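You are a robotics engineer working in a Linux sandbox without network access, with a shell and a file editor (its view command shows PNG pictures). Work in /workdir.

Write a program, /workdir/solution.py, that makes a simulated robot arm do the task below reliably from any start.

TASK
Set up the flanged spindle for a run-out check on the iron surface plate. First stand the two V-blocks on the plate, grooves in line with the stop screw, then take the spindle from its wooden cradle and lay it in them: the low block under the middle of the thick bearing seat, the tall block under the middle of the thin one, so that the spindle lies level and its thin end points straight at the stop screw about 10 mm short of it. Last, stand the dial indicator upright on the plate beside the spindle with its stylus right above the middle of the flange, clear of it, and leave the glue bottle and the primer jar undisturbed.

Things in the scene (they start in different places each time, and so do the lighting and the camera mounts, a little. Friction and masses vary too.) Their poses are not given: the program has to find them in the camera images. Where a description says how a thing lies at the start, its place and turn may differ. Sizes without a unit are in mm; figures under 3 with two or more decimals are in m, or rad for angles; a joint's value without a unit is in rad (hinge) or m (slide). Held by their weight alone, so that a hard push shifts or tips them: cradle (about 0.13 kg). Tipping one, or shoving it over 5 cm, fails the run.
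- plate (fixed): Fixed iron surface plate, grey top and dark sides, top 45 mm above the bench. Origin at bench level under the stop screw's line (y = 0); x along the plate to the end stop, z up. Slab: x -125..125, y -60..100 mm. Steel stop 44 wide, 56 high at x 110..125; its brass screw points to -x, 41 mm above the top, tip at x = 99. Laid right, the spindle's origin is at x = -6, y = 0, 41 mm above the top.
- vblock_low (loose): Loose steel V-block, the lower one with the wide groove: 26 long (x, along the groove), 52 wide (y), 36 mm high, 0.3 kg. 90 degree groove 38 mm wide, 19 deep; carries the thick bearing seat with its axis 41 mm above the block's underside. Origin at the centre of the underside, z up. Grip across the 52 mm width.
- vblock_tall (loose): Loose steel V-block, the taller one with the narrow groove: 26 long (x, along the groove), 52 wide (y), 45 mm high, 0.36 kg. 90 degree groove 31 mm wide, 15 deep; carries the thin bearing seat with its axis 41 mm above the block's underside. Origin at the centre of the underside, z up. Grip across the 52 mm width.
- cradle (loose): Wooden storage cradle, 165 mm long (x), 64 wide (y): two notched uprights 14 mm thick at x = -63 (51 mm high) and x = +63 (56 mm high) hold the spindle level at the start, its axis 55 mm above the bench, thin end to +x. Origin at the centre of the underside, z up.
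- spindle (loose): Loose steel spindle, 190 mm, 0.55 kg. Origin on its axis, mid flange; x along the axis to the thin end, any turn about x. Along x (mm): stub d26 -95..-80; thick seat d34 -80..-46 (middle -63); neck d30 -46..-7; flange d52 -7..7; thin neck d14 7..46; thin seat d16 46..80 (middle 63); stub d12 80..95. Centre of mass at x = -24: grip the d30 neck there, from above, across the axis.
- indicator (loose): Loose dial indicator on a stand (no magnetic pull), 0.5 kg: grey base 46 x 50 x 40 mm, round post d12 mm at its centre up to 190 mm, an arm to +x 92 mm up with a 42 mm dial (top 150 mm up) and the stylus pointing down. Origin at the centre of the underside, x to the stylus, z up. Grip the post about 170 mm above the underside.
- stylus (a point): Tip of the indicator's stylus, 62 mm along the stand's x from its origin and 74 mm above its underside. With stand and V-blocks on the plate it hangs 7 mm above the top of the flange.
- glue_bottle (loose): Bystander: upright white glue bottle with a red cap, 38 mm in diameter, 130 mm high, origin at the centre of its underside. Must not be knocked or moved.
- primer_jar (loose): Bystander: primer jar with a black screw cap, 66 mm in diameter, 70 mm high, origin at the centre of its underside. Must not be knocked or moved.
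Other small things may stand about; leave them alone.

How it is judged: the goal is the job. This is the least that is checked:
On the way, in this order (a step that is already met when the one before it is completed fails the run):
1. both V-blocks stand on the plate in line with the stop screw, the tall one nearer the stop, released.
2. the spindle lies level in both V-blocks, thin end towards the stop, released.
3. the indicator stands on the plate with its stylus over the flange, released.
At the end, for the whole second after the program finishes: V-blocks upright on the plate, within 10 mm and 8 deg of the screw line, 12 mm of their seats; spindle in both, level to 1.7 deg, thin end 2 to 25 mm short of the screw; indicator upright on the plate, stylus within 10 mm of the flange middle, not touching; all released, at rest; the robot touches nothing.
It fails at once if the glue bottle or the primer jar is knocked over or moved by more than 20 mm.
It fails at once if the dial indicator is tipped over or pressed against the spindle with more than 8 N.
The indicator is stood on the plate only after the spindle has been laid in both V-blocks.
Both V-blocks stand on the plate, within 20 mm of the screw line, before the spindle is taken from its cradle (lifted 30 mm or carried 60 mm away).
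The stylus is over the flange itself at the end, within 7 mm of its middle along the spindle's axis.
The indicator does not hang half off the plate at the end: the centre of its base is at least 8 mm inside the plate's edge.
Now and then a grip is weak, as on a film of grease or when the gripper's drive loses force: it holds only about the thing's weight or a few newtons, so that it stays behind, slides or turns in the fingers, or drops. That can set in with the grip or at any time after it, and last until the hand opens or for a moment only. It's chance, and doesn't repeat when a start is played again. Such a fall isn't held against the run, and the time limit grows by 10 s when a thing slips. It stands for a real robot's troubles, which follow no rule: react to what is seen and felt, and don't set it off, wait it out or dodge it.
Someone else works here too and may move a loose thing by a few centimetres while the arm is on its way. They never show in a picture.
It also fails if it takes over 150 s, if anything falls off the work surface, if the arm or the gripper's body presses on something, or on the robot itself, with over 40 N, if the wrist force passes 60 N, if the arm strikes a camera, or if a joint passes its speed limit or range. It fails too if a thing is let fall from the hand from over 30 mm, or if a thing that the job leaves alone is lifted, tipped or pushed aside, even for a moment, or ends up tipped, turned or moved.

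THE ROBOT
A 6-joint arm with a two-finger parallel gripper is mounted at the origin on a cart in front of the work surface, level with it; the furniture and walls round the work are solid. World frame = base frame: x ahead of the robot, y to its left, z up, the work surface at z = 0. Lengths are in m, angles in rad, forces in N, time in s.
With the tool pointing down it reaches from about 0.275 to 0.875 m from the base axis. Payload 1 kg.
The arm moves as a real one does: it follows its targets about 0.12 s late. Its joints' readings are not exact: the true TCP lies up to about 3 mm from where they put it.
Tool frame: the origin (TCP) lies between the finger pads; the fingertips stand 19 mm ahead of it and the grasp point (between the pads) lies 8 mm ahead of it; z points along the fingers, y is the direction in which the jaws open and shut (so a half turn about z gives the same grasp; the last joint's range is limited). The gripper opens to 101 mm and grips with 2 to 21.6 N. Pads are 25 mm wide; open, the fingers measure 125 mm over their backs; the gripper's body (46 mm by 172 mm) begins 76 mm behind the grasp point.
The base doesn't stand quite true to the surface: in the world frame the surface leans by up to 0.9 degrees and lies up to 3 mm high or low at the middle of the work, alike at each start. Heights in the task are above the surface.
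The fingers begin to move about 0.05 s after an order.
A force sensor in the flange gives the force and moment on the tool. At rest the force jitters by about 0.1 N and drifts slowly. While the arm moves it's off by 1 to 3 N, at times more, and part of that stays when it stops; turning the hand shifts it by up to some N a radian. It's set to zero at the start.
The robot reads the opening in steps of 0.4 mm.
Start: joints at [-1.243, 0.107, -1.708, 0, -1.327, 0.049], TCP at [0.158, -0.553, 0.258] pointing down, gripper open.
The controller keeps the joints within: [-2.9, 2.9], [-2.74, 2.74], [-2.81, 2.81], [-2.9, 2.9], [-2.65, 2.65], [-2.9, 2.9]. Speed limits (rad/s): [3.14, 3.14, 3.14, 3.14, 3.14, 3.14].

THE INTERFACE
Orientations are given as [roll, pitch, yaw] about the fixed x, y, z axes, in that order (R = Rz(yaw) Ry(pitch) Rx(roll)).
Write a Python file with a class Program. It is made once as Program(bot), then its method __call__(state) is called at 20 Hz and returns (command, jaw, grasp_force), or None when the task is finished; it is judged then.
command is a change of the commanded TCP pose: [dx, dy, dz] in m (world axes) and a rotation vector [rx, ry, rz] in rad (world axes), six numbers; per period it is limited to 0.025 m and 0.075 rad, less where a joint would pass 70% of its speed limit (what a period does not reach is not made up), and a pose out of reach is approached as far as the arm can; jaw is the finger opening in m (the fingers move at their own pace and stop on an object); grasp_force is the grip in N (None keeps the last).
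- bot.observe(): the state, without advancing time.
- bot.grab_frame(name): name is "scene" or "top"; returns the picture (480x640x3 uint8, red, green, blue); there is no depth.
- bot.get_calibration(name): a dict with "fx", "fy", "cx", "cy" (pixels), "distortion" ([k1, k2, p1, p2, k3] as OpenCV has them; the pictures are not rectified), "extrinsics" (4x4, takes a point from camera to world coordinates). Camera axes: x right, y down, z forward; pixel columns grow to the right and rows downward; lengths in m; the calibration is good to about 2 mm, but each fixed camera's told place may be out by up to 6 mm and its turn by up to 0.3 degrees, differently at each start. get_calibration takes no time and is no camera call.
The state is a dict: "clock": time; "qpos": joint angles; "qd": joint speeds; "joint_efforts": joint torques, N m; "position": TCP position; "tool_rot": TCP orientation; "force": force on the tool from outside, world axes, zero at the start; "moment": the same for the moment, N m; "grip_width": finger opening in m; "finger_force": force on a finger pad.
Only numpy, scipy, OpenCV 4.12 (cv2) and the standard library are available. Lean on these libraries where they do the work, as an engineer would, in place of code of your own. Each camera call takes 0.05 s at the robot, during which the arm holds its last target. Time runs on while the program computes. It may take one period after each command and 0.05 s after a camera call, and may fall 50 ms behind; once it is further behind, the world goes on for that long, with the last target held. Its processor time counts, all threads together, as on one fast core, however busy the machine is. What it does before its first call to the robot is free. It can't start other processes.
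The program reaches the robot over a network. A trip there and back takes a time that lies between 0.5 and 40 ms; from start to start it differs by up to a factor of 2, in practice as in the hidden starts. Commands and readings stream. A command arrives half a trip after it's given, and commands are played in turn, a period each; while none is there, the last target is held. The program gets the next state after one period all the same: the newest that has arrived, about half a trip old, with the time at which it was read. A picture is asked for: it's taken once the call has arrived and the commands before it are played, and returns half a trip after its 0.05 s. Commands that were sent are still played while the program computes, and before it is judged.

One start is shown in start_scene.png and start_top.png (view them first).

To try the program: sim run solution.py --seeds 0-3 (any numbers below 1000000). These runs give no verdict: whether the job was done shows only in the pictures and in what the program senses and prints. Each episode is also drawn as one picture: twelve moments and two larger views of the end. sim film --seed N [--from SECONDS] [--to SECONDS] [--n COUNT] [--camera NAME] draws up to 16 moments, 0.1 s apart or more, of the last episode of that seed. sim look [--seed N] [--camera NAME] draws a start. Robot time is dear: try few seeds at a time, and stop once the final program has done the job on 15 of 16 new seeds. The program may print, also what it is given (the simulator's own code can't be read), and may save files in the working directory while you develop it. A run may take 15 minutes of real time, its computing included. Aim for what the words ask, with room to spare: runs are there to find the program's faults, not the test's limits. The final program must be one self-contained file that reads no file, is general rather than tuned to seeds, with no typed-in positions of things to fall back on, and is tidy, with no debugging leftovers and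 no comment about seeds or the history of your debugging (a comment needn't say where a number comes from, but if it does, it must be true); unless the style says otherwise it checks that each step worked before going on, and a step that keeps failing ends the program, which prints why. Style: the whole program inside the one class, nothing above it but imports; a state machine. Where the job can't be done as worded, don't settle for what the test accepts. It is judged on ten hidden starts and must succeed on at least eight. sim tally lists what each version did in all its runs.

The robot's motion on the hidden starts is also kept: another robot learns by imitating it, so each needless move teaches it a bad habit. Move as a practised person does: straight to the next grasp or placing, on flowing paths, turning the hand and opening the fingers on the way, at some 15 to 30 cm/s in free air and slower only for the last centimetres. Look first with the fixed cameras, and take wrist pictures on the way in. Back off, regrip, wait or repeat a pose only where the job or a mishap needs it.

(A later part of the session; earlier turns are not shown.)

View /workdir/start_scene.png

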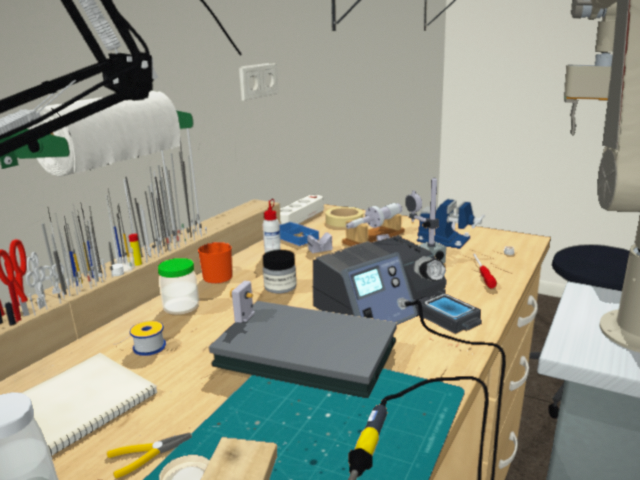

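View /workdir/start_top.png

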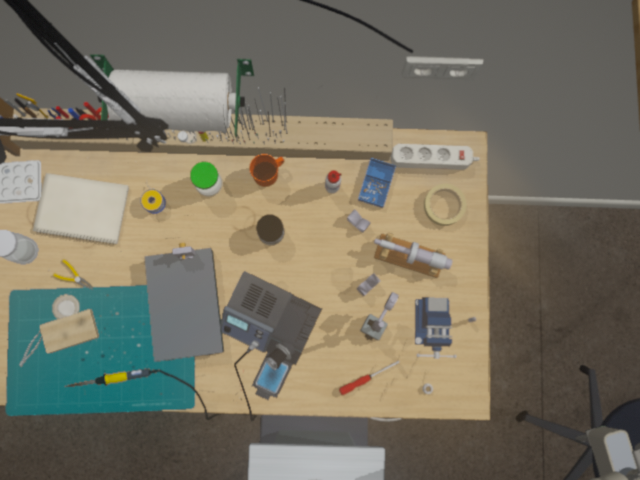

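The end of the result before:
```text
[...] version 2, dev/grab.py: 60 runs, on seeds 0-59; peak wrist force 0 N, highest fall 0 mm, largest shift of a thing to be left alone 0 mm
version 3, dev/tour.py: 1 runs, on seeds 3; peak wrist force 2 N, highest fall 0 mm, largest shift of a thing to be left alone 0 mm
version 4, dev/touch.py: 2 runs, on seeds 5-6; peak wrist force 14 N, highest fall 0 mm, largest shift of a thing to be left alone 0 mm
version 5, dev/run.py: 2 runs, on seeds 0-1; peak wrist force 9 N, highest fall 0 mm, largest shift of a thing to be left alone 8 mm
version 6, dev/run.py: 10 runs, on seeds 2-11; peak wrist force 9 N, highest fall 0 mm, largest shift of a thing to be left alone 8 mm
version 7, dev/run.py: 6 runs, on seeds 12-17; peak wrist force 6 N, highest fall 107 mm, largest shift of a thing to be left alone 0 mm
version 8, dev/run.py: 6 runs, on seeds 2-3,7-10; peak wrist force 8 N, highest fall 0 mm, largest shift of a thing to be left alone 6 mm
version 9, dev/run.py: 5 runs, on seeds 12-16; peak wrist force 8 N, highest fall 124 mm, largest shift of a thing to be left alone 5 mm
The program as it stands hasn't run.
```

```bash
cd /workdir && sed -n 728,752p solution.py; sed -n 995,1040p solution.py; tail -40 dev/all.log | cut -c1-400; cat dev/t4.py
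```

```text
        pose = self.refine(-np.minimum(unlike, 50), face, pose)
        other_way = np.r_[self.placed(np.array([0, 0.04, 0]), pose), pose[3] + np.pi, 0]
        detail = np.abs(cv2.Laplacian(unlike, -1, ksize=3))
        inner = cv2.erode(self.silhouette(face, pose), np.ones((5, 5), np.uint8))
        return max(pose, other_way, key=lambda way: detail[cv2.dilate(self.silhouette(stop, way), np.ones((7, 7))) & inner > 0].mean())

    def tall_look(self, view, pose):
        """How much a block looks like the tall one, whose groove shows darker, slanting facets."""
        x, y = np.meshgrid(np.linspace(-0.009, 0.009, 7), np.linspace(-0.021, 0.021, 17))
        pixels = self.project(self.placed(np.dstack([x, y, 0.024 + 0.7 * np.abs(y)]), pose))
        patch = np.log(self.sample(view.light, pixels, cv2.INTER_CUBIC))
        facets = patch - patch.mean(0) - patch.mean(1, keepdims=True)
        return 8 * facets.std() - patch.mean()

    def measure(self, sights, name):
        """Score and pose of a part on the plate, close to where it is thought to be."""
        pose, turn = self.poses[name], 0.012 if name == 'spindle' else 0.03
        return self.match_edges(sights, self.shapes[name], pose, 0.014, pose[3] + turn * np.arange(-4, 5))

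    def is_other_block(self, name, sights):
        """Whether the side view shows the first placed block to be the other one, against what its top looked like."""
        pose, other = self.poses[name], 'low' if name == 'tall' else 'tall'
        side = [sight for sight in sights if sight.camera is self.scene]
        if not side:
            return False
    def matrix(pose):
        cy, sy, cp, sp = np.cos(pose[3]), np.sin(pose[3]), np.cos(pose[4]), np.sin(pose[4])
        return np.array([[cy * cp, -sy, cy * sp], [sy * cp, cy, sy * sp], [-sp, 0, cp]])

    def placed(self, points, pose):
        return points @ self.matrix(pose).T + pose[:3]

    def local(self, points, pose):
        return (points - pose[:3]) @ self.matrix(pose)

    @staticmethod
    def make_shapes():
        """Each thing as a list of convex pieces, written here in mm."""
        def box(x, y, z):
            return np.array(list(product(x, y, z)))

        def rod(axis, ends, diameter, u=0, v=0):
            angles = np.linspace(0, 2 * np.pi, 16, endpoint=False)
            ring = np.c_[u + diameter / 2 * np.cos(angles), v + diameter / 2 * np.sin(angles)]
            return np.vstack([np.insert(ring, 'xyz'.index(axis), end, axis=1) for end in ends])

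        def vblock(height, depth):
            half = (0, 0), (26, 0), (26, height), (depth, height), (0, height - depth)
            return [np.array([(x, side * y, z) for x in (-13, 13) for y, z in half]) for side in (-1, 1)]

        steps = (-95, -80, 26), (-80, -46, 34), (-46, -7, 30), (-7, 7, 52), (7, 46, 14), (46, 80, 16), (80, 95, 12)
        shapes = {
            'plate': [box((-125, 125), (-60, 100), (44, 45)), box((110, 125), (-22, 22), (45, 101)), rod('x', (99, 135), 9, 0, 86)],
            'low': vblock(36, 19),
            'tall': vblock(45, 15.5),
            'spindle': [rod('x', (start, end), diameter) for start, end, diameter in steps],
            'cradle': [box((-83, 83), (-32, 32), (0, 10)), box((-70, -56), (-32, 32), (0, 51)), box((56, 70), (-32, 32), (0, 56))],
            'indicator': [box((-23, 23), (-25, 25), (0, 40)), rod('x', (-31, -23), 18, 0, 22), rod('z', (40, 190), 12),
                          rod('x', (0, 62), 8, 0, 92), rod('y', (-9, 9), 42, 62, 124), rod('z', (74, 150), 8, 62, 0)],
            'jar': [rod('z', (0, 70), 66)],
            'bottle': [rod('z', (92, 110), 28), rod('z', (0, 130), 38)],
            'lid': [np.vstack([rod('z', (155,), 16, x, y) for x, y in product((-12.5, 12.5), (-74.5, 74.5))])],
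            'gripper': [rod('z', (155, 290), 52), box((-23, 23), (-86, 86), (76, 155)),
                        box((-13, 13), (-55, -30), (-11, 76)), box((-13, 13), (30, 55), (-11, 76))],
            'forearm': [rod('y', (-26, 80), 58), box((0, 85), (18, 40), (-22, 22)),
                        rod('x', (80, 210), 62, 33, 0), rod('x', (210, 560), 46, 33, 0)],
        }
        return {name: [piece / 1000 for piece in pieces] for name, pieces in shapes.items()}
  printed:
    0.0:app/ta (look 0.52 @0.256) 8.2:app/lo (look 0.73 @0.190) (id 1.13/0.77) [ta 0.84 d[-0.8 -0.6] off[3.  0.7]] 15.1:app/sp (look 0.46 @0.162) [lo 0.87 d[ 2.1 -0.3] off[3.9 0.1]] 23.6:app/in (look 0.73 @0.249) [sp 0.71 d[ 2.7 -1. ] off[4.2 2.4]] [in 0.52 d[0. 0.] off[7.  1.2]] 32.8:app/in [in 0.56 d[-0.9 -1.3] off[0.2 1.4]] 37.3:fin/in
seed 10: ran (32.49 s, 0.42 s of it while the program computed)
  peaks (forces smoothed over 0.04 s; joint_speed as a share of its limit): {'wrist_N': 7.43, 'joint_speed': 0.34}
  printed:
    0.0:app/ta (look 0.69 @0.229) 7.3:app/lo (look 0.74 @0.133) (id 0.48/0.41) [ta 0.57 d[-2.3 -2.6] off[4.2 3.5]] 13.3:app/sp (look 0.51 @0.134) [lo 0.71 d[-3.3  2.2] off[1.4 2.9]] 21.5:app/in (look 0.57 @0.261) [sp 0.69 d[-1.8  1.8] off[0.3 3.3]] [in 0.71 d[-0.7 -0.1] off[1.1 2.1]] 30.9:fin/in
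seed 7 drawn, picture: /workdir/pics/film_89_7.png
seed 8 drawn, picture: /workdir/pics/film_89_8.png
seed 9 drawn, picture: /workdir/pics/film_89_9.png
seed 10 drawn, picture: /workdir/pics/film_89_10.png
4 run
seed 12: ran (36.58 s, 0.6 s of it while the program computed)
  peaks (forces smoothed over 0.04 s; joint_speed as a share of its limit): {'wrist_N': 6.54, 'joint_speed': 0.45}
  printed:
    0.0:app/ta (look 0.41 @0.228) 6.6:rec/ta (look 0.72 @0.269) 7.7:app/ta (look 0.50 @0.178) 13.2:app/lo (look 0.77 @0.136) (id 0.67/0.76) [ta 0.75 d[ 3.  -0.8] off[4.6 0.2]] 19.0:app/sp (look 0.44 @0.128) [lo 0.65 d[ 2.5 -1.7] off[2.2 2.4]] 27.1:app/in (look 0.74 @0.249) [sp 0.53 d[-2.9  3.7] off[0.3 6. ]] [in 0.47 d[3.4 0.7] off[0.8 5.1]] 34.9:fin/in
seed 13: ran (16.8 s, 0.43 s of it while the program computed)
  peaks (forces smoothed over 0.04 s; joint_speed as a share of its limit): {'wrist_N': 4.25, 'joint_speed': 0.28}; upsets: ['vblock_low was moved 32 mm at 2.8 s']
  printed:
    Stopped in state "choose": there is no free way to grasp the tall.
    0.0:app/ta (look 0.52 @0.211) 6.9:rec/ta (look 0.77 @0.253) 7.8:app/lo (look 0.82 @0.140) 15.4:fin/ta
seed 14: ran (35.52 s, 0.48 s of it while the program computed)
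  peaks (forces smoothed over 0.04 s; joint_speed as a share of its limit): {'wrist_N': 8.11, 'joint_speed': 0.42}
  printed:
    0.0:app/ta (look 0.42 @0.179) 5.9:rec/ta (look 0.78 @0.227) 6.8:app/ta (look 0.79 @0.143) 11.6:app/lo (look 0.79 @0.146) (id 0.69/0.42) [ta 0.59 d[ 2.5 -6.1] off[2.2 5.2]] 17.8:app/sp (look 0.47 @0.123) [lo 0.90 d[-1.5 -0.4] off[0.5 0.3]] 25.9:app/in (look 0.56 @0.252) [sp 0.76 d[ 0.4 -2.2] off[1.6 2.4]] [in 0.68 d[-0.5 -2.8] off[1.2 3.2]] 33.9:fin/in
seed 15: ran (14.26 s, 0.42 s of it while the program computed)
  peaks (forces smoothed over 0.04 s; joint_speed as a share of its limit): {'wrist_N': 4.21, 'joint_speed': 0.25}
  printed:
    Stopped in state "choose": there is no free way to grasp the tall.
    0.0:app/ta (look 0.65 @0.141) 6.1:rec/ta (look 0.77 @0.187) 7.0:app/lo (look 0.65 @0.143) 12.8:fin/ta
seed 16: ran (14.74 s, 0.41 s of it while the program computed)
  peaks (forces smoothed over 0.04 s; joint_speed as a share of its limit): {'wrist_N': 5.67, 'joint_speed': 0.33}; upsets: ['vblock_low was moved 20 mm at 5.4 s']
  printed:
    Stopped in state "choose": there is no free way to grasp the tall.
    0.0:app/ta (look 0.48 @0.145) 6.6:rec/ta (look 0.54 @0.197) 7.5:app/lo (look 0.57 @0.141) 13.3:fin/ta
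seed 12 drawn, picture: /workdir/pics/film_94_12.png
seed 13 drawn, picture: /workdir/pics/film_94_13.png
seed 14 drawn, picture: /workdir/pics/film_94_14.png
seed 15 drawn, picture: /workdir/pics/film_94_15.png
seed 16 drawn, picture: /workdir/pics/film_94_16.png
5 run
from off import *
A=[]
for s in range(int(sys.argv[1]),int(sys.argv[2])):
    p=Program(Bot(L(s)));t=time.process_time();v=p.look(True);t1=time.process_time();m=p.find_everything(v);t2=time.process_time()
    txt=' '.join('%s %.2f'%(k[:2],x) for k,x in p.scores.items())
    if m: print(s,'MISSING',m,txt);continue
    p.tie_scene_to_plate(v);p.map_obstacles();t3=time.process_time()
    g=[]
    for n in ('tall','low'):
        x=p.plan_grasp(n);g.append('NONE' if x is None else 'tilt %5.2f z %.0f o %.0f cl %2.0f'%(x.pick[4],x.pick[2]*1e3,x.opening*1e3,x.clearance*1e3))
    t4=time.process_time();r=p.review(v);t5=time.process_time()
    print(s,(np.diff([t,t1,t2,t3,t4,t5])*1e3).astype(int),txt,'%5.2f'%p.wrap(p.poses['plate'][3]),'%.2f'%p.block_certainty,(p.plate_pixel-p.project(p.plate_middle(),p.scene)).round(1),p.poses['bottle'][:2].round(2),' | '.join(g),r[0],len(r[1]))
```

```bash
cd /workdir && grep -n -i "shift\|upset" dev/all.log | cut -c1-260; cat dev/ren.py; ls data | head -100; sim --help 2>&1 | head -30
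```

```text
13:  peaks (forces smoothed over 0.04 s; joint_speed as a share of its limit): {'wrist_N': 9.3, 'joint_speed': 0.42}; upsets: ['vblock_low was moved 19 mm at 3.3 s']
17:  peaks (forces smoothed over 0.04 s; joint_speed as a share of its limit): {'wrist_N': 7.12, 'joint_speed': 0.3}; upsets: ['vblock_low was moved 25 mm at 3.0 s']
38:  peaks (forces smoothed over 0.04 s; joint_speed as a share of its limit): {'wrist_N': 7.61, 'joint_speed': 0.37}; upsets: ['vblock_low was moved 16 mm at 3.7 s']
42:  peaks (forces smoothed over 0.04 s; joint_speed as a share of its limit): {'wrist_N': 9.03, 'joint_speed': 0.48}; upsets: ['vblock_low was moved 22 mm at 3.0 s']
71:  peaks (forces smoothed over 0.04 s; joint_speed as a share of its limit): {'wrist_N': 5.0, 'joint_speed': 0.31}; upsets: ['vblock_low was moved 32 mm at 2.4 s']
86:  peaks (forces smoothed over 0.04 s; joint_speed as a share of its limit): {'wrist_N': 6.3, 'joint_speed': 0.3}; upsets: ['vblock_low was moved 20 mm at 5.0 s']
103:  peaks (forces smoothed over 0.04 s; joint_speed as a share of its limit): {'wrist_N': 8.25, 'joint_speed': 0.42}; upsets: ['vblock_low was moved 19 mm at 2.9 s']
107:  peaks (forces smoothed over 0.04 s; joint_speed as a share of its limit): {'wrist_N': 6.39, 'joint_speed': 0.3}; upsets: ['vblock_low was moved 25 mm at 3.2 s']
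118:  peaks (forces smoothed over 0.04 s; joint_speed as a share of its limit): {'wrist_N': 6.64, 'joint_speed': 0.37}; upsets: ['vblock_low was moved 16 mm at 3.8 s']
122:  peaks (forces smoothed over 0.04 s; joint_speed as a share of its limit): {'wrist_N': 8.1, 'joint_speed': 0.39}; upsets: ['vblock_low was moved 22 mm at 10.0 s']
139:  peaks (forces smoothed over 0.04 s; joint_speed as a share of its limit): {'wrist_N': 4.25, 'joint_speed': 0.28}; upsets: ['vblock_low was moved 32 mm at 2.8 s']
153:  peaks (forces smoothed over 0.04 s; joint_speed as a share of its limit): {'wrist_N': 5.67, 'joint_speed': 0.33}; upsets: ['vblock_low was moved 20 mm at 5.4 s']
import sys,re,os
seed=None
for l in sys.stdin:
    m=re.match(r'seed (\d+)',l)
    if m: seed=int(m.group(1))
    m=re.search(r'FILE (\S+)',l)
    if m: os.rename(m.group(1),'/workdir/data/%s%d.pkl'%(sys.argv[1],seed))
    else: print(l,end='')
prev.pkl
r0.pkl
r1.pkl
r10.pkl
r11.pkl
r12.pkl
r13.pkl
r14.pkl
r15.pkl
r16.pkl
r17.pkl
r2.pkl
r3.pkl
r4.pkl
r5.pkl
r6.pkl
r7.pkl
r8.pkl
r9.pkl
res.pkl
s0.pkl
s1.pkl
s10.pkl
s11.pkl
s12.pkl
s13.pkl
s14.pkl
s15.pkl
s16.pkl
s17.pkl
s18.pkl
s19.pkl
s2.pkl
s20.pkl
s21.pkl
s22.pkl
s23.pkl
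s24.pkl
s25.pkl
s26.pkl
s27.pkl
s28.pkl
s29.pkl
s3.pkl
s30.pkl
s31.pkl
s32.pkl
s33.pkl
s34.pkl
s35.pkl
s36.pkl
s37.pkl
s38.pkl
s39.pkl
s4.pkl
s40.pkl
s41.pkl
s42.pkl
s43.pkl
s44.pkl
s45.pkl
s46.pkl
s47.pkl
s48.pkl
s49.pkl
s5.pkl
s50.pkl
s51.pkl
s52.pkl
s53.pkl
s54.pkl
s55.pkl
s56.pkl
s57.pkl
s58.pkl
s59.pkl
s6.pkl
s7.pkl
s8.pkl
s9.pkl
t3.pkl
t5.pkl
t6.pkl
usage: sim [-h] {run,look,film,tally} ...

positional arguments:
  {run,look,film,tally}

options:
  -h, --help            show this help message and exit
```

```bash
cd /workdir && cat dev/e2.py | head -30; cat > dev/cr.py <<'E'
import pickle,sys,cv2,numpy as np
sys.path.insert(0,'/workdir')
rows=[]
for sd in sys.argv[1:]:
    r=pickle.load(open('/workdir/data/r%s.pkl'%sd,'rb'))
    tops=[s for s in r['shots'] if s['cam']=='top']
    a,b=tops[0]['im'],tops[-1]['im']
    d=np.clip(128+2*(b.astype(int)-a),0,255).astype(np.uint8)
    rows.append(np.hstack([a,b,d]))
cv2.imwrite('/workdir/pics/a.png',np.vstack(rows)[...,::-1])
E
python3 dev/cr.py 0 1 3
```

View /workdir/pics/a.png

```text
from off import *
from types import SimpleNamespace as NS
def load(sd):
    d=L(sd,'r');b=Bot(d);p=Program(b);sh=d['shots']
    def view(i):
        it=iter([sh[i]['before'],sh[i]['state']]);b.observe=lambda:next(it);b.im={'top':sh[i]['im'],'scene':sh[i+1]['im']};p.target=sh[i]['target'];return p.look(True)
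    v=view(0);p.find_everything(v);p.first_view=v;p.tie_scene_to_plate(v)
    return d,p,sh,view
if __name__=='__main__':
  for sd in sys.argv[1:]:
    d,p,sh,view=load(sd)
    for i,s in enumerate(sh[:-2]):
        if s['mode']!='inspect' or s['cam']!='top':continue
        p.top=s['top'];p.poses=s['poses'];v=view(i);S=p.sights(v);pl=p.poses['plate'];ind=p.poses['indicator'];sp=p.poses['spindle']
        out='%s dead sp %s st %s'%(sd,(p.local(sp[:3],pl)[:2]*1e3+[6,0]).round(1),(p.local(p.placed(p.STYLUS,ind),pl)[:2]*1e3+[6,0]).round(1))
        for nm,SS in(('top',S[:1]),('scene',S[1:]),('both',S)):
            a,q=p.match_edges(SS,p.shapes['indicator'][3:],ind,.012,ind[3:4]);a2,q2=p.match_edges(SS,p.shapes['indicator'],ind,.012,ind[3]+.03*np.arange(-4,5))
            S2=[NS(camera=x.camera,edges=x.edges,hidden=x.hidden|p.silhouette(p.shapes['indicator'],ind,x.camera)) for x in SS]
            c,r=p.match_edges(S2,p.shapes['spindle'],sp,.012,sp[3]+.012*np.arange(-2,3))
            f=lambda q:(p.local(p.placed(p.STYLUS,q),pl)[:2]*1e3+[6,0]).round(1)
            out+='\n     %-5s dial %.2f %s  whole %.2f %s  spindle %.2f %s'%(nm,a,f(q),a2,f(q2),c,(p.local(r[:3],pl)[:2]*1e3+[6,0]).round(1))
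        print(out)
```

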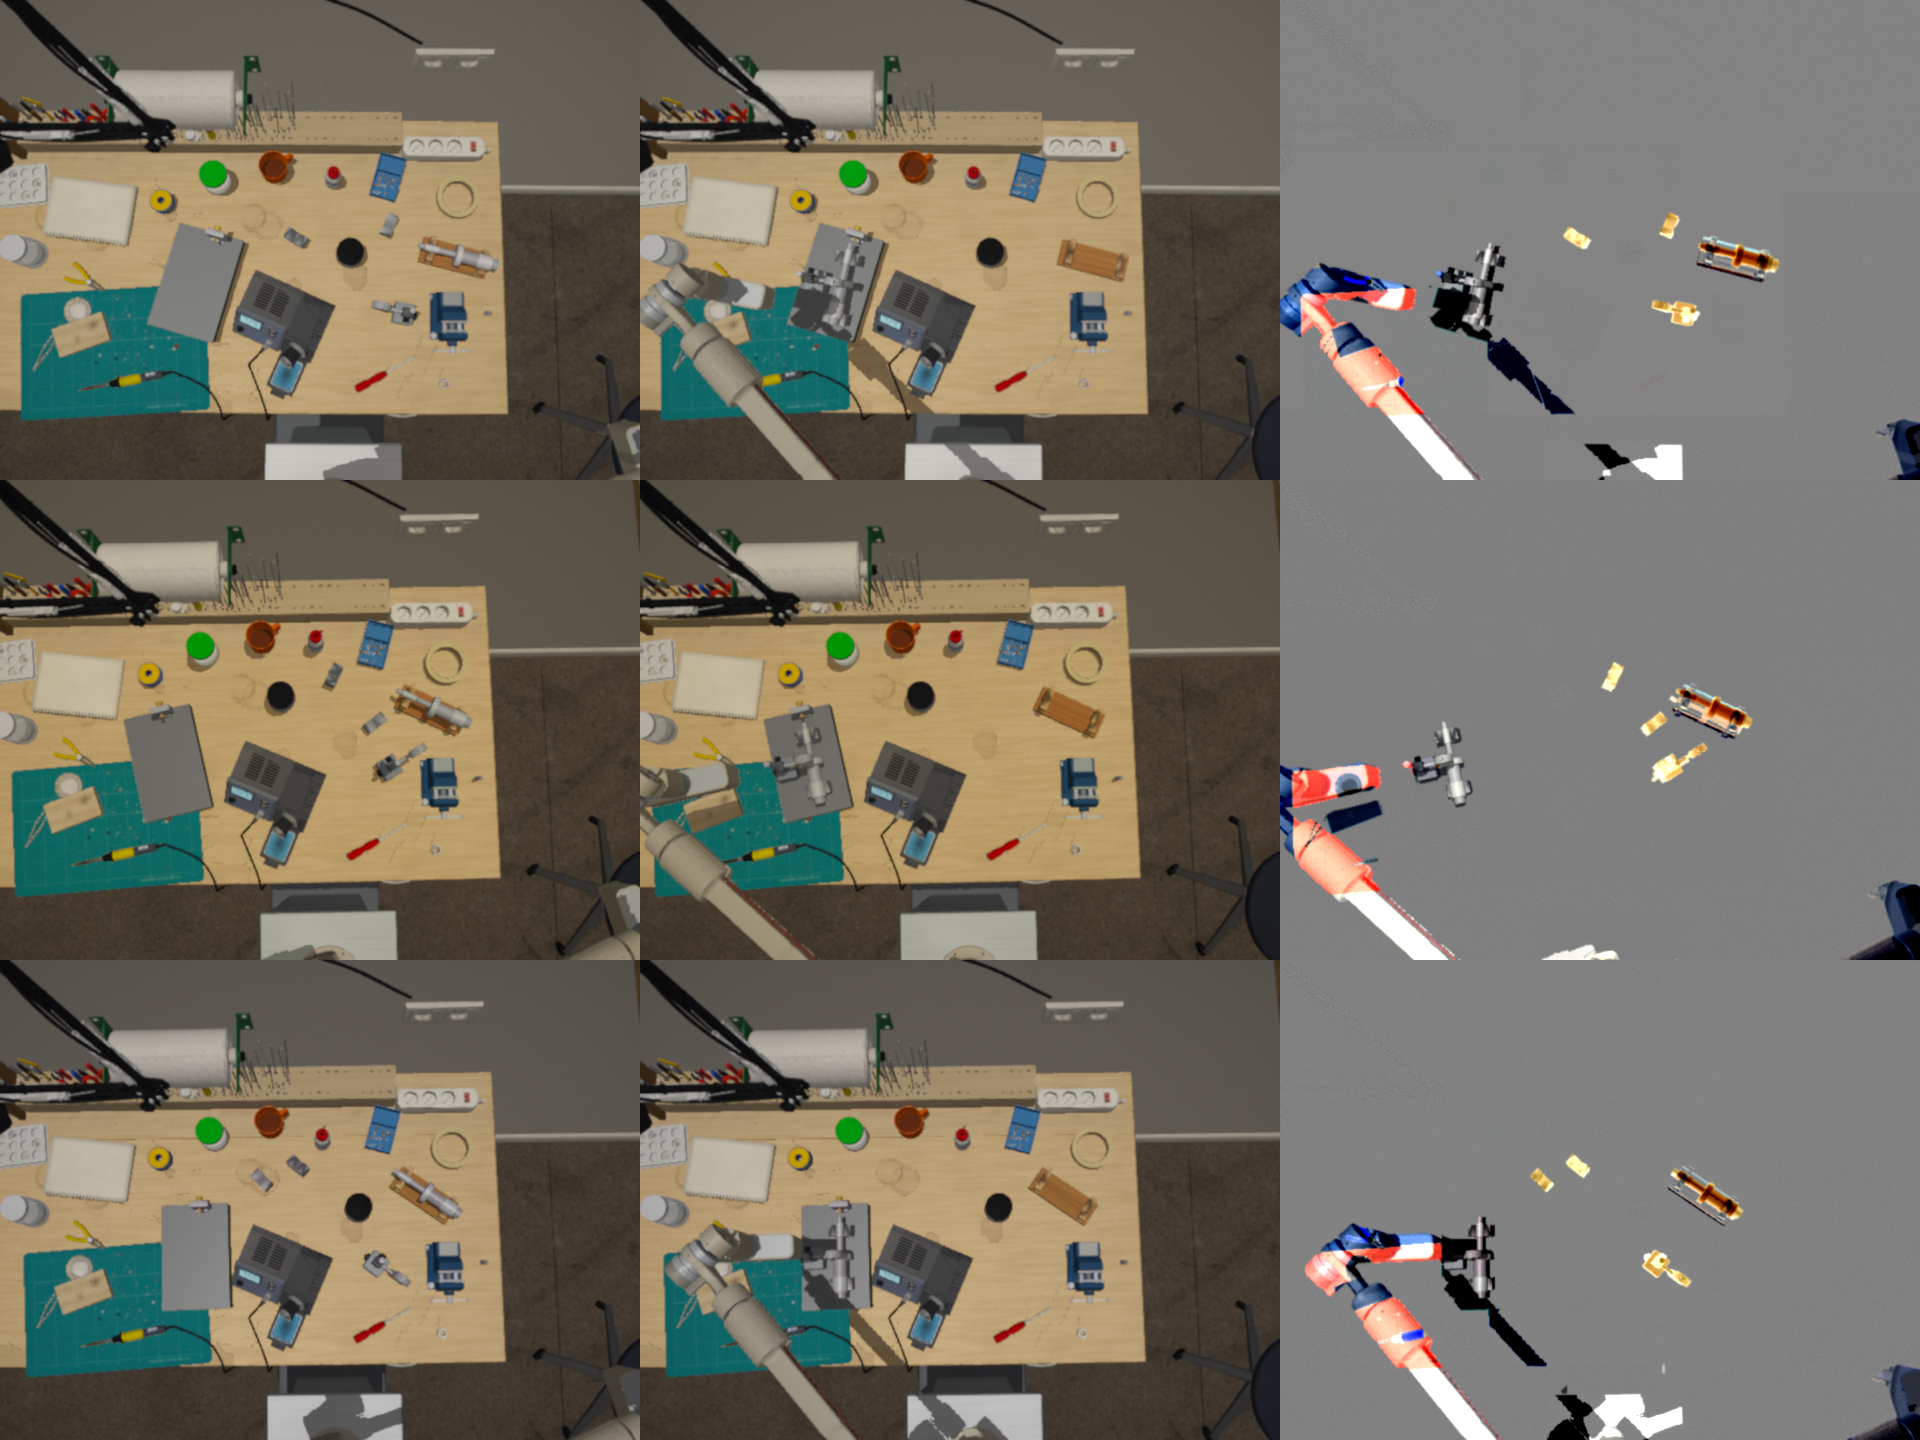

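```bash
cd /workdir && cat dev/tr.py; cat > dev/lift.py <<'E'
import pickle,sys,numpy as np
np.set_printoptions(precision=1,suppress=True,linewidth=200)
part=sys.argv[1]
for sd in sys.argv[2:]:
    r=pickle.load(open('/workdir/data/r%s.pkl'%sd,'rb'));L=r['log']
    i=[k for k,l in enumerate(L) if l['mode']=='carry' and l['part']==part][0]
    o=L[i]['target'][:3];rad=o[:2]/np.hypot(*o[:2]);R=np.array([[rad[0],-rad[1],0],[rad[1],rad[0],0],[0,0,1]])
    print('seed',sd,o*1e3)
    for l in L[i-12:i+20]:
        s=l['s'];print('%.2f %-7s tgt %s pos %s F %s w %.1f ff %.1f qd %s'%(s['clock'],l['mode'],(l['target'][:3]-o)@R*1e3,(l['pos']-o)@R*1e3,np.array(s['force'])@R,s['grip_width']*1e3,s['finger_force'],np.array(s['qd'])*100))
E
python3 dev/lift.py spindle 3 10
```

```text
from u import *
import sys
np.set_printoptions(precision=3,suppress=True,linewidth=200)
d=L(sys.argv[1],'r');a,b=map(float,sys.argv[2:4])
for l in d['log']:
    s=l['s']
    if a<=s['clock']<=b: print('%.2f'%s['clock'],l['mode'],(l['pos']*1000).round(1),((l['target'][:3]-l['pos'])*1000).round(1),'w %.1f ff %.1f'%(s['grip_width']*1000,s['finger_force']),s['force'].round(1),s['moment'],'%.0f'%(l['cpu']*1000))
seed 3 [ 609.3 -250.2   53.5]
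16.09 descend tgt [ 0.  -0.  12.4] pos [-1.5  1.8 36.1] F [-2.2 -2.3 -1.4] w 68.1 ff 0.0 qd [ -2.4  30.3  -6.    2.   23.  -12.3]
16.14 descend tgt [ 0.  -0.   8.1] pos [-1.8  1.4 25.9] F [-1.8 -1.9 -1.3] w 68.1 ff 0.0 qd [-1.1 22.3 -5.7  0.5 26.3 -6.5]
16.19 descend tgt [ 0.1 -0.1  4.5] pos [-1.5  1.  18.8] F [-1.3 -2.  -1.1] w 68.1 ff 0.0 qd [-0.8 14.5 -3.6 -0.4 20.7 -3.1]
16.24 descend tgt [ 0.1 -0.1  1.7] pos [-0.5  0.9 14. ] F [-1.1 -1.6 -0.2] w 68.1 ff 0.0 qd [ 0.  11.  -1.4 -0.3 18.9 -1.8]
16.29 descend tgt [ 0.1 -0.1 -0.6] pos [ 0.6  1.  10.4] F [-1.3 -1.7  0.1] w 68.1 ff 0.0 qd [ 0.5  8.9 -1.8  0.3 15.2 -1. ]
16.34 descend tgt [ 0.1 -0.1 -1.5] pos [1.  1.1 7.1] F [-1.1 -1.7 -0.5] w 68.1 ff 0.0 qd [ 0.   7.9 -2.9 -0.1 11.3 -0.5]
16.39 descend tgt [ 0.1 -0.1 -1.5] pos [0.9 1.  3.8] F [-1.5 -2.   0.1] w 68.1 ff 0.0 qd [-0.4  7.3 -2.9 -0.2  9.3 -0.3]
16.44 close   tgt [ 0.1 -0.1 -1.5] pos [0.6 0.8 1.1] F [-1.5 -1.4 -0.5] w 68.1 ff 0.0 qd [-0.4  5.5 -2.7 -0.2  6.2 -0.3]
16.49 close   tgt [ 0.1 -0.1 -1.5] pos [ 0.1  0.7 -0.8] F [-1.5 -1.7 -0.9] w 68.1 ff 0.0 qd [-0.1  2.6 -1.9  0.2  2.9 -0.1]
16.54 close   tgt [ 0.1 -0.1 -1.5] pos [ 0.   0.7 -1.5] F [-1.7 -1.6 -0.6] w 65.5 ff 0.0 qd [-0.3  0.3 -0.2 -0.2  1.8 -0.1]
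16.72 close   tgt [ 0.1 -0.1 -1.5] pos [ 0.9  0.4 -1. ] F [-1.3 -1.7 -0.3] w 43.1 ff 0.0 qd [-0.2  0.8 -0.8  0.2 -0.4  0.1]
16.77 close   tgt [ 0.1 -0.1 -1.5] pos [ 0.5  0.3 -1.4] F [-1.8 -1.7 -0.6] w 36.1 ff 0.0 qd [-0.3  0.6 -0.5  0.  -0.4 -0. ]
16.82 carry   tgt [0. 0. 0.] pos [ 0.   0.3 -1.6] F [-2.6 -1.7  0.1] w 29.4 ff 21.9 qd [-0.2 -0.8 -1.  -0.4  2.7 -0.4]
16.87 carry   tgt [-0.1  0.1  1.8] pos [ 0.   0.3 -1.6] F [-2.1 -1.6 -0.7] w 29.4 ff 21.6 qd [ 0.1  0.3  0.4 -0.1 -0.9  0. ]
16.92 carry   tgt [-0.2  0.3  4.1] pos [ 0.   0.3 -1.6] F [-2.2 -1.5 -0.4] w 29.4 ff 21.6 qd [-0.2 -0.2 -0.3  0.3  0.4 -0.2]
16.97 carry   tgt [-0.4  0.5  7.2] pos [ 0.   0.3 -1.5] F [-1.3 -1.7 -1.7] w 29.4 ff 21.6 qd [-0.1 -0.6 -0.8  0.1  1.  -0.1]
17.02 carry   tgt [-0.7  0.8 11. ] pos [-0.1  0.3 -1.5] F [ 0.1 -1.5 -4.2] w 29.4 ff 21.6 qd [ 0.  -1.4 -1.5  0.5 -1.3  1.3]
17.07 carry   tgt [-1.1  1.4 15.9] pos [-1.8  0.3 -1.2] F [-0.2 -1.3 -5.5] w 29.4 ff 21.6 qd [ -0.1  -4.   -3.3   0.7 -15.2   1. ]
17.12 carry   tgt [-1.9  2.4 22.2] pos [-4.6  0.3 -0. ] F [-1.2 -1.4 -6.1] w 29.4 ff 21.6 qd [ -0.   -7.8  -2.6   0.4 -16.2   1.5]
17.17 carry   tgt [-3.6  4.5 29.9] pos [-5.9  0.3  2.8] F [-1.8 -1.2 -7.5] w 29.4 ff 21.6 qd [  0.5 -10.8   0.2  -0.7  -9.4   4.5]
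17.22 carry   tgt [-7.   8.8 38.7] pos [-5.4  0.6  7.5] F [-0.8 -1.5 -6.7] w 29.4 ff 21.6 qd [  1.7 -16.3   2.2  -0.7 -11.4   5.8]
17.27 carry   tgt [-13.   16.4  46.7] pos [-5.3  1.4 14.2] F [-0.4 -2.3 -7.7] w 29.4 ff 21.6 qd [  3.6 -21.9   1.8  -0.6 -20.7  10.6]
17.32 carry   tgt [-20.2  25.5  52.3] pos [-5.9  3.  22.5] F [-0.7 -2.9 -7.3] w 29.4 ff 21.6 qd [  7.2 -28.2  -1.3  -1.7 -21.5  20.4]
17.37 carry   tgt [-27.8  35.1  56.3] pos [-7.   6.  32.1] F [-0.2 -3.6 -6.7] w 29.4 ff 21.6 qd [ 13.9 -37.1  -8.9  -2.6 -16.1  36.4]
17.42 carry   tgt [-35.5  44.8  59.6] pos [-9.5 11.7 42.2] F [ 0.4 -4.2 -5.6] w 29.4 ff 21.6 qd [ 22.7 -44.5 -17.8  -0.3 -17.1  51. ]
17.47 carry   tgt [-43.2  54.6  62.4] pos [-14.1  20.2  51.4] F [-0.1 -2.9 -4.8] w 29.4 ff 21.6 qd [ 30.1 -45.  -26.5   2.1 -10.7  61.1]
17.52 carry   tgt [-51.   64.5  64.9] pos [-20.4  30.3  57.8] F [-0.7 -1.2 -4.9] w 29.4 ff 21.6 qd [ 33.3 -41.  -33.1   1.8  -5.8  67.4]
17.57 carry   tgt [-58.8  74.3  67.4] pos [-28.2  40.4  61.5] F [-1.  -1.2 -4.7] w 29.4 ff 21.6 qd [ 33.4 -38.  -37.3   0.9  -5.8  71.1]
17.62 carry   tgt [-66.6  84.2  69.9] pos [-37.3  50.   63.6] F [-1.5 -1.3 -4.9] w 29.4 ff 21.6 qd [ 33.7 -36.5 -38.5  -0.5  -5.8  73.5]
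17.67 carry   tgt [-74.4  94.   72.3] pos [-46.2  59.6  65.5] F [-0.8 -2.5 -5.7] w 29.4 ff 21.6 qd [ 35.3 -35.6 -36.5   0.1  -2.3  75.2]
17.72 carry   tgt [-82.2 103.9  74.8] pos [-54.3  69.5  67.7] F [-0.6 -1.3 -5.1] w 29.4 ff 21.6 qd [ 36.6 -35.4 -33.6   0.7  -0.9  76.2]
17.77 carry   tgt [-90.  113.8  77.2] pos [-61.9  79.6  70.5] F [-0.4 -1.  -5.7] w 29.4 ff 21.6 qd [ 37.1 -35.4 -31.3   0.2  -1.5  77. ]
seed 10 [ 580.3 -271.9   53.5]
16.68 descend tgt [ 0.1 -0.1 14.7] pos [ 0.1  0.5 42.6] F [2.7 0.4 0.5] w 68.1 ff 0.0 qd [ -0.9  25.9 -12.3   0.2  32.6  -5.2]
16.73 descend tgt [ 0.1 -0.1 10. ] pos [-0.2  0.3 32.5] F [ 3.   0.2 -0.3] w 68.1 ff 0.0 qd [ 0.2 21.5 -8.4  0.  30.  -2.4]
16.77 descend tgt [ 0.1 -0.1  6.1] pos [ 0.2  0.4 24.6] F [ 2.9 -0.1 -0.3] w 68.1 ff 0.0 qd [ 0.2 17.  -6.   0.1 25.2 -1.3]
16.82 descend tgt [ 0.1 -0.1  2.9] pos [ 0.6  0.5 18.5] F [3.  0.  0.1] w 68.1 ff 0.0 qd [-0.1 13.7 -4.7 -0.2 20.5 -0.6]
16.88 descend tgt [ 0.1 -0.1  0.3] pos [ 0.9  0.3 13.4] F [3.1 0.2 0.1] w 68.1 ff 0.0 qd [-0.3 11.6 -3.8 -0.2 16.8 -0.2]
16.93 descend tgt [ 0.1 -0.1 -1.5] pos [1.  0.2 9.1] F [ 3.5 -0.   0.1] w 68.1 ff 0.0 qd [ 0.3  9.7 -3.5  0.2 13.6 -0.1]
16.98 descend tgt [ 0.1 -0.1 -1.5] pos [0.9 0.3 5.4] F [ 3.3 -0.6  0. ] w 68.1 ff 0.0 qd [ 0.2  8.4 -2.9  0.5 11.  -0.1]
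17.02 close   tgt [ 0.1 -0.1 -1.5] pos [0.8 0.4 2.4] F [2.9 0.1 0. ] w 68.1 ff 0.0 qd [-0.2  6.6 -2.5 -0.   8.6 -0.1]
17.07 close   tgt [ 0.1 -0.1 -1.5] pos [0.6 0.3 0.2] F [3.  0.2 0.1] w 68.1 ff 0.0 qd [-0.5  4.4 -1.9 -0.1  4.5 -0.2]
17.12 close   tgt [ 0.1 -0.1 -1.5] pos [ 0.2  0.2 -1.1] F [ 2.7 -0.6 -0.2] w 65.5 ff 0.0 qd [ 0.1  1.3 -1.2  0.1  1.4 -0. ]
17.30 close   tgt [ 0.1 -0.1 -1.5] pos [ 1.1  0.2 -0.8] F [ 3.1 -0.1  0. ] w 43.1 ff 0.0 qd [-0.1  0.4 -0.4 -0.  -0.1 -0. ]
17.35 close   tgt [ 0.1 -0.1 -1.5] pos [ 0.8  0.3 -1.1] F [ 3.2 -0.1  0.1] w 36.1 ff 0.0 qd [ 0.3  0.8 -0.8  0.6 -0.5  0.1]
17.40 carry   tgt [0. 0. 0.] pos [ 0.4  0.3 -1.4] F [ 3.2 -0.3  1.1] w 29.4 ff 22.0 qd [-0.1 -0.3 -0.1  0.3  0.9 -1.5]
17.45 carry   tgt [-0.1  0.1  1.8] pos [ 0.4  0.3 -1.4] F [ 3.3 -0.4 -0.1] w 29.4 ff 21.6 qd [ 0.   0.1  0.1 -0.2 -0.1  0.1]
17.50 carry   tgt [-0.2  0.3  4.1] pos [ 0.4  0.3 -1.4] F [ 3.1 -0.5 -0.2] w 29.4 ff 21.6 qd [-0.1 -0.  -0.1 -0.1  0.4 -0.3]
17.55 carry   tgt [-0.3  0.5  7.2] pos [ 0.4  0.3 -1.4] F [ 4.  -0.3 -1.6] w 29.4 ff 21.6 qd [-0.1 -0.8 -0.9  0.3  0.9 -0. ]
17.60 carry   tgt [-0.5  0.8 11. ] pos [ 0.2  0.3 -1.3] F [ 5.3 -0.7 -4.5] w 29.4 ff 21.6 qd [-0.  -1.5 -1.6  0.8 -4.   4.7]
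17.65 carry   tgt [-0.8  1.3 16. ] pos [-1.9  0.4 -1.2] F [ 4.3 -0.4 -6.1] w 29.4 ff 21.6 qd [ -0.   -4.   -4.    1.1 -16.2   0. ]
17.70 carry   tgt [-1.4  2.2 22.2] pos [-5.2  0.5 -0.5] F [ 2.3 -0.4 -6.9] w 29.4 ff 21.6 qd [  0.3  -7.   -3.9   0.7 -17.4   1.4]
17.75 carry   tgt [-2.6  4.2 30. ] pos [-7.   0.5  1.7] F [ 2.4 -0.7 -7.5] w 29.4 ff 21.6 qd [  0.5 -10.1  -0.1   0.1 -11.    4.3]
17.80 carry   tgt [-5.   8.2 39. ] pos [-6.6  0.8  6.2] F [ 3.4 -0.1 -8. ] w 29.4 ff 21.6 qd [  1.4 -15.7   2.7  -1.2 -10.9   6.3]
17.85 carry   tgt [-9.5 15.4 47.7] pos [-6.   1.5 13.2] F [ 3.4 -0.3 -7.8] w 29.4 ff 21.6 qd [  3.4 -21.5   4.9  -1.3 -21.1  12.3]
17.90 carry   tgt [-15.   24.3  53.6] pos [-5.7  2.9 21.9] F [ 3.9 -1.2 -7.3] w 29.4 ff 21.6 qd [  6.8 -27.5   2.7  -1.9 -22.   25. ]
17.95 carry   tgt [-20.9  33.9  57.6] pos [-6.   5.7 31.9] F [ 4.7 -2.  -6.6] w 29.4 ff 21.6 qd [ 13.1 -33.8  -1.6  -2.2 -23.6  44.8]
18.00 carry   tgt [-26.9  43.6  60.5] pos [-7.4 11.  42.3] F [ 4.4 -1.9 -5.7] w 29.4 ff 21.6 qd [ 21.5 -39.1  -8.9  -0.9 -18.4  64.9]
18.05 carry   tgt [-33.   53.5  62.7] pos [-10.1  19.1  51.8] F [ 4.7 -1.5 -4.8] w 29.4 ff 21.6 qd [ 29.3 -38.7 -15.3   2.  -14.   79. ]
18.10 carry   tgt [-39.1  63.3  64.8] pos [-14.4  29.   58.6] F [ 4.  -0.8 -4.3] w 29.4 ff 21.6 qd [ 33.1 -34.6 -22.3   1.5  -8.1  87. ]
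18.15 carry   tgt [-45.2  73.2  66.6] pos [-20.3  39.1  62.5] F [ 4.6 -0.2 -5.2] w 29.4 ff 21.6 qd [ 33.4 -30.4 -27.3   1.3  -7.1  92.3]
18.20 carry   tgt [-51.3  83.1  68.5] pos [-27.6  48.8  64.3] F [ 4.4 -1.3 -5.8] w 29.4 ff 21.6 qd [ 33.9 -27.9 -29.6  -0.1  -6.2  95. ]
18.25 carry   tgt [-57.4  93.   70.4] pos [-35.1  58.4  65.4] F [ 2.6 -1.2 -5.7] w 29.4 ff 21.6 qd [ 34.9 -26.7 -28.6   0.6  -3.5  96.7]
18.30 carry   tgt [-63.5 102.9  72.2] pos [-41.9  68.4  66.7] F [ 2.8 -1.3 -6.8] w 29.4 ff 21.6 qd [ 35.8 -26.5 -25.7   0.5  -1.5  98. ]
18.35 carry   tgt [-69.6 112.8  74.1] pos [-47.9  78.4  68.6] F [ 3.  -0.6 -6.4] w 29.4 ff 21.6 qd [ 36.3 -26.3 -23.1   0.1  -1.1  98.6]
```

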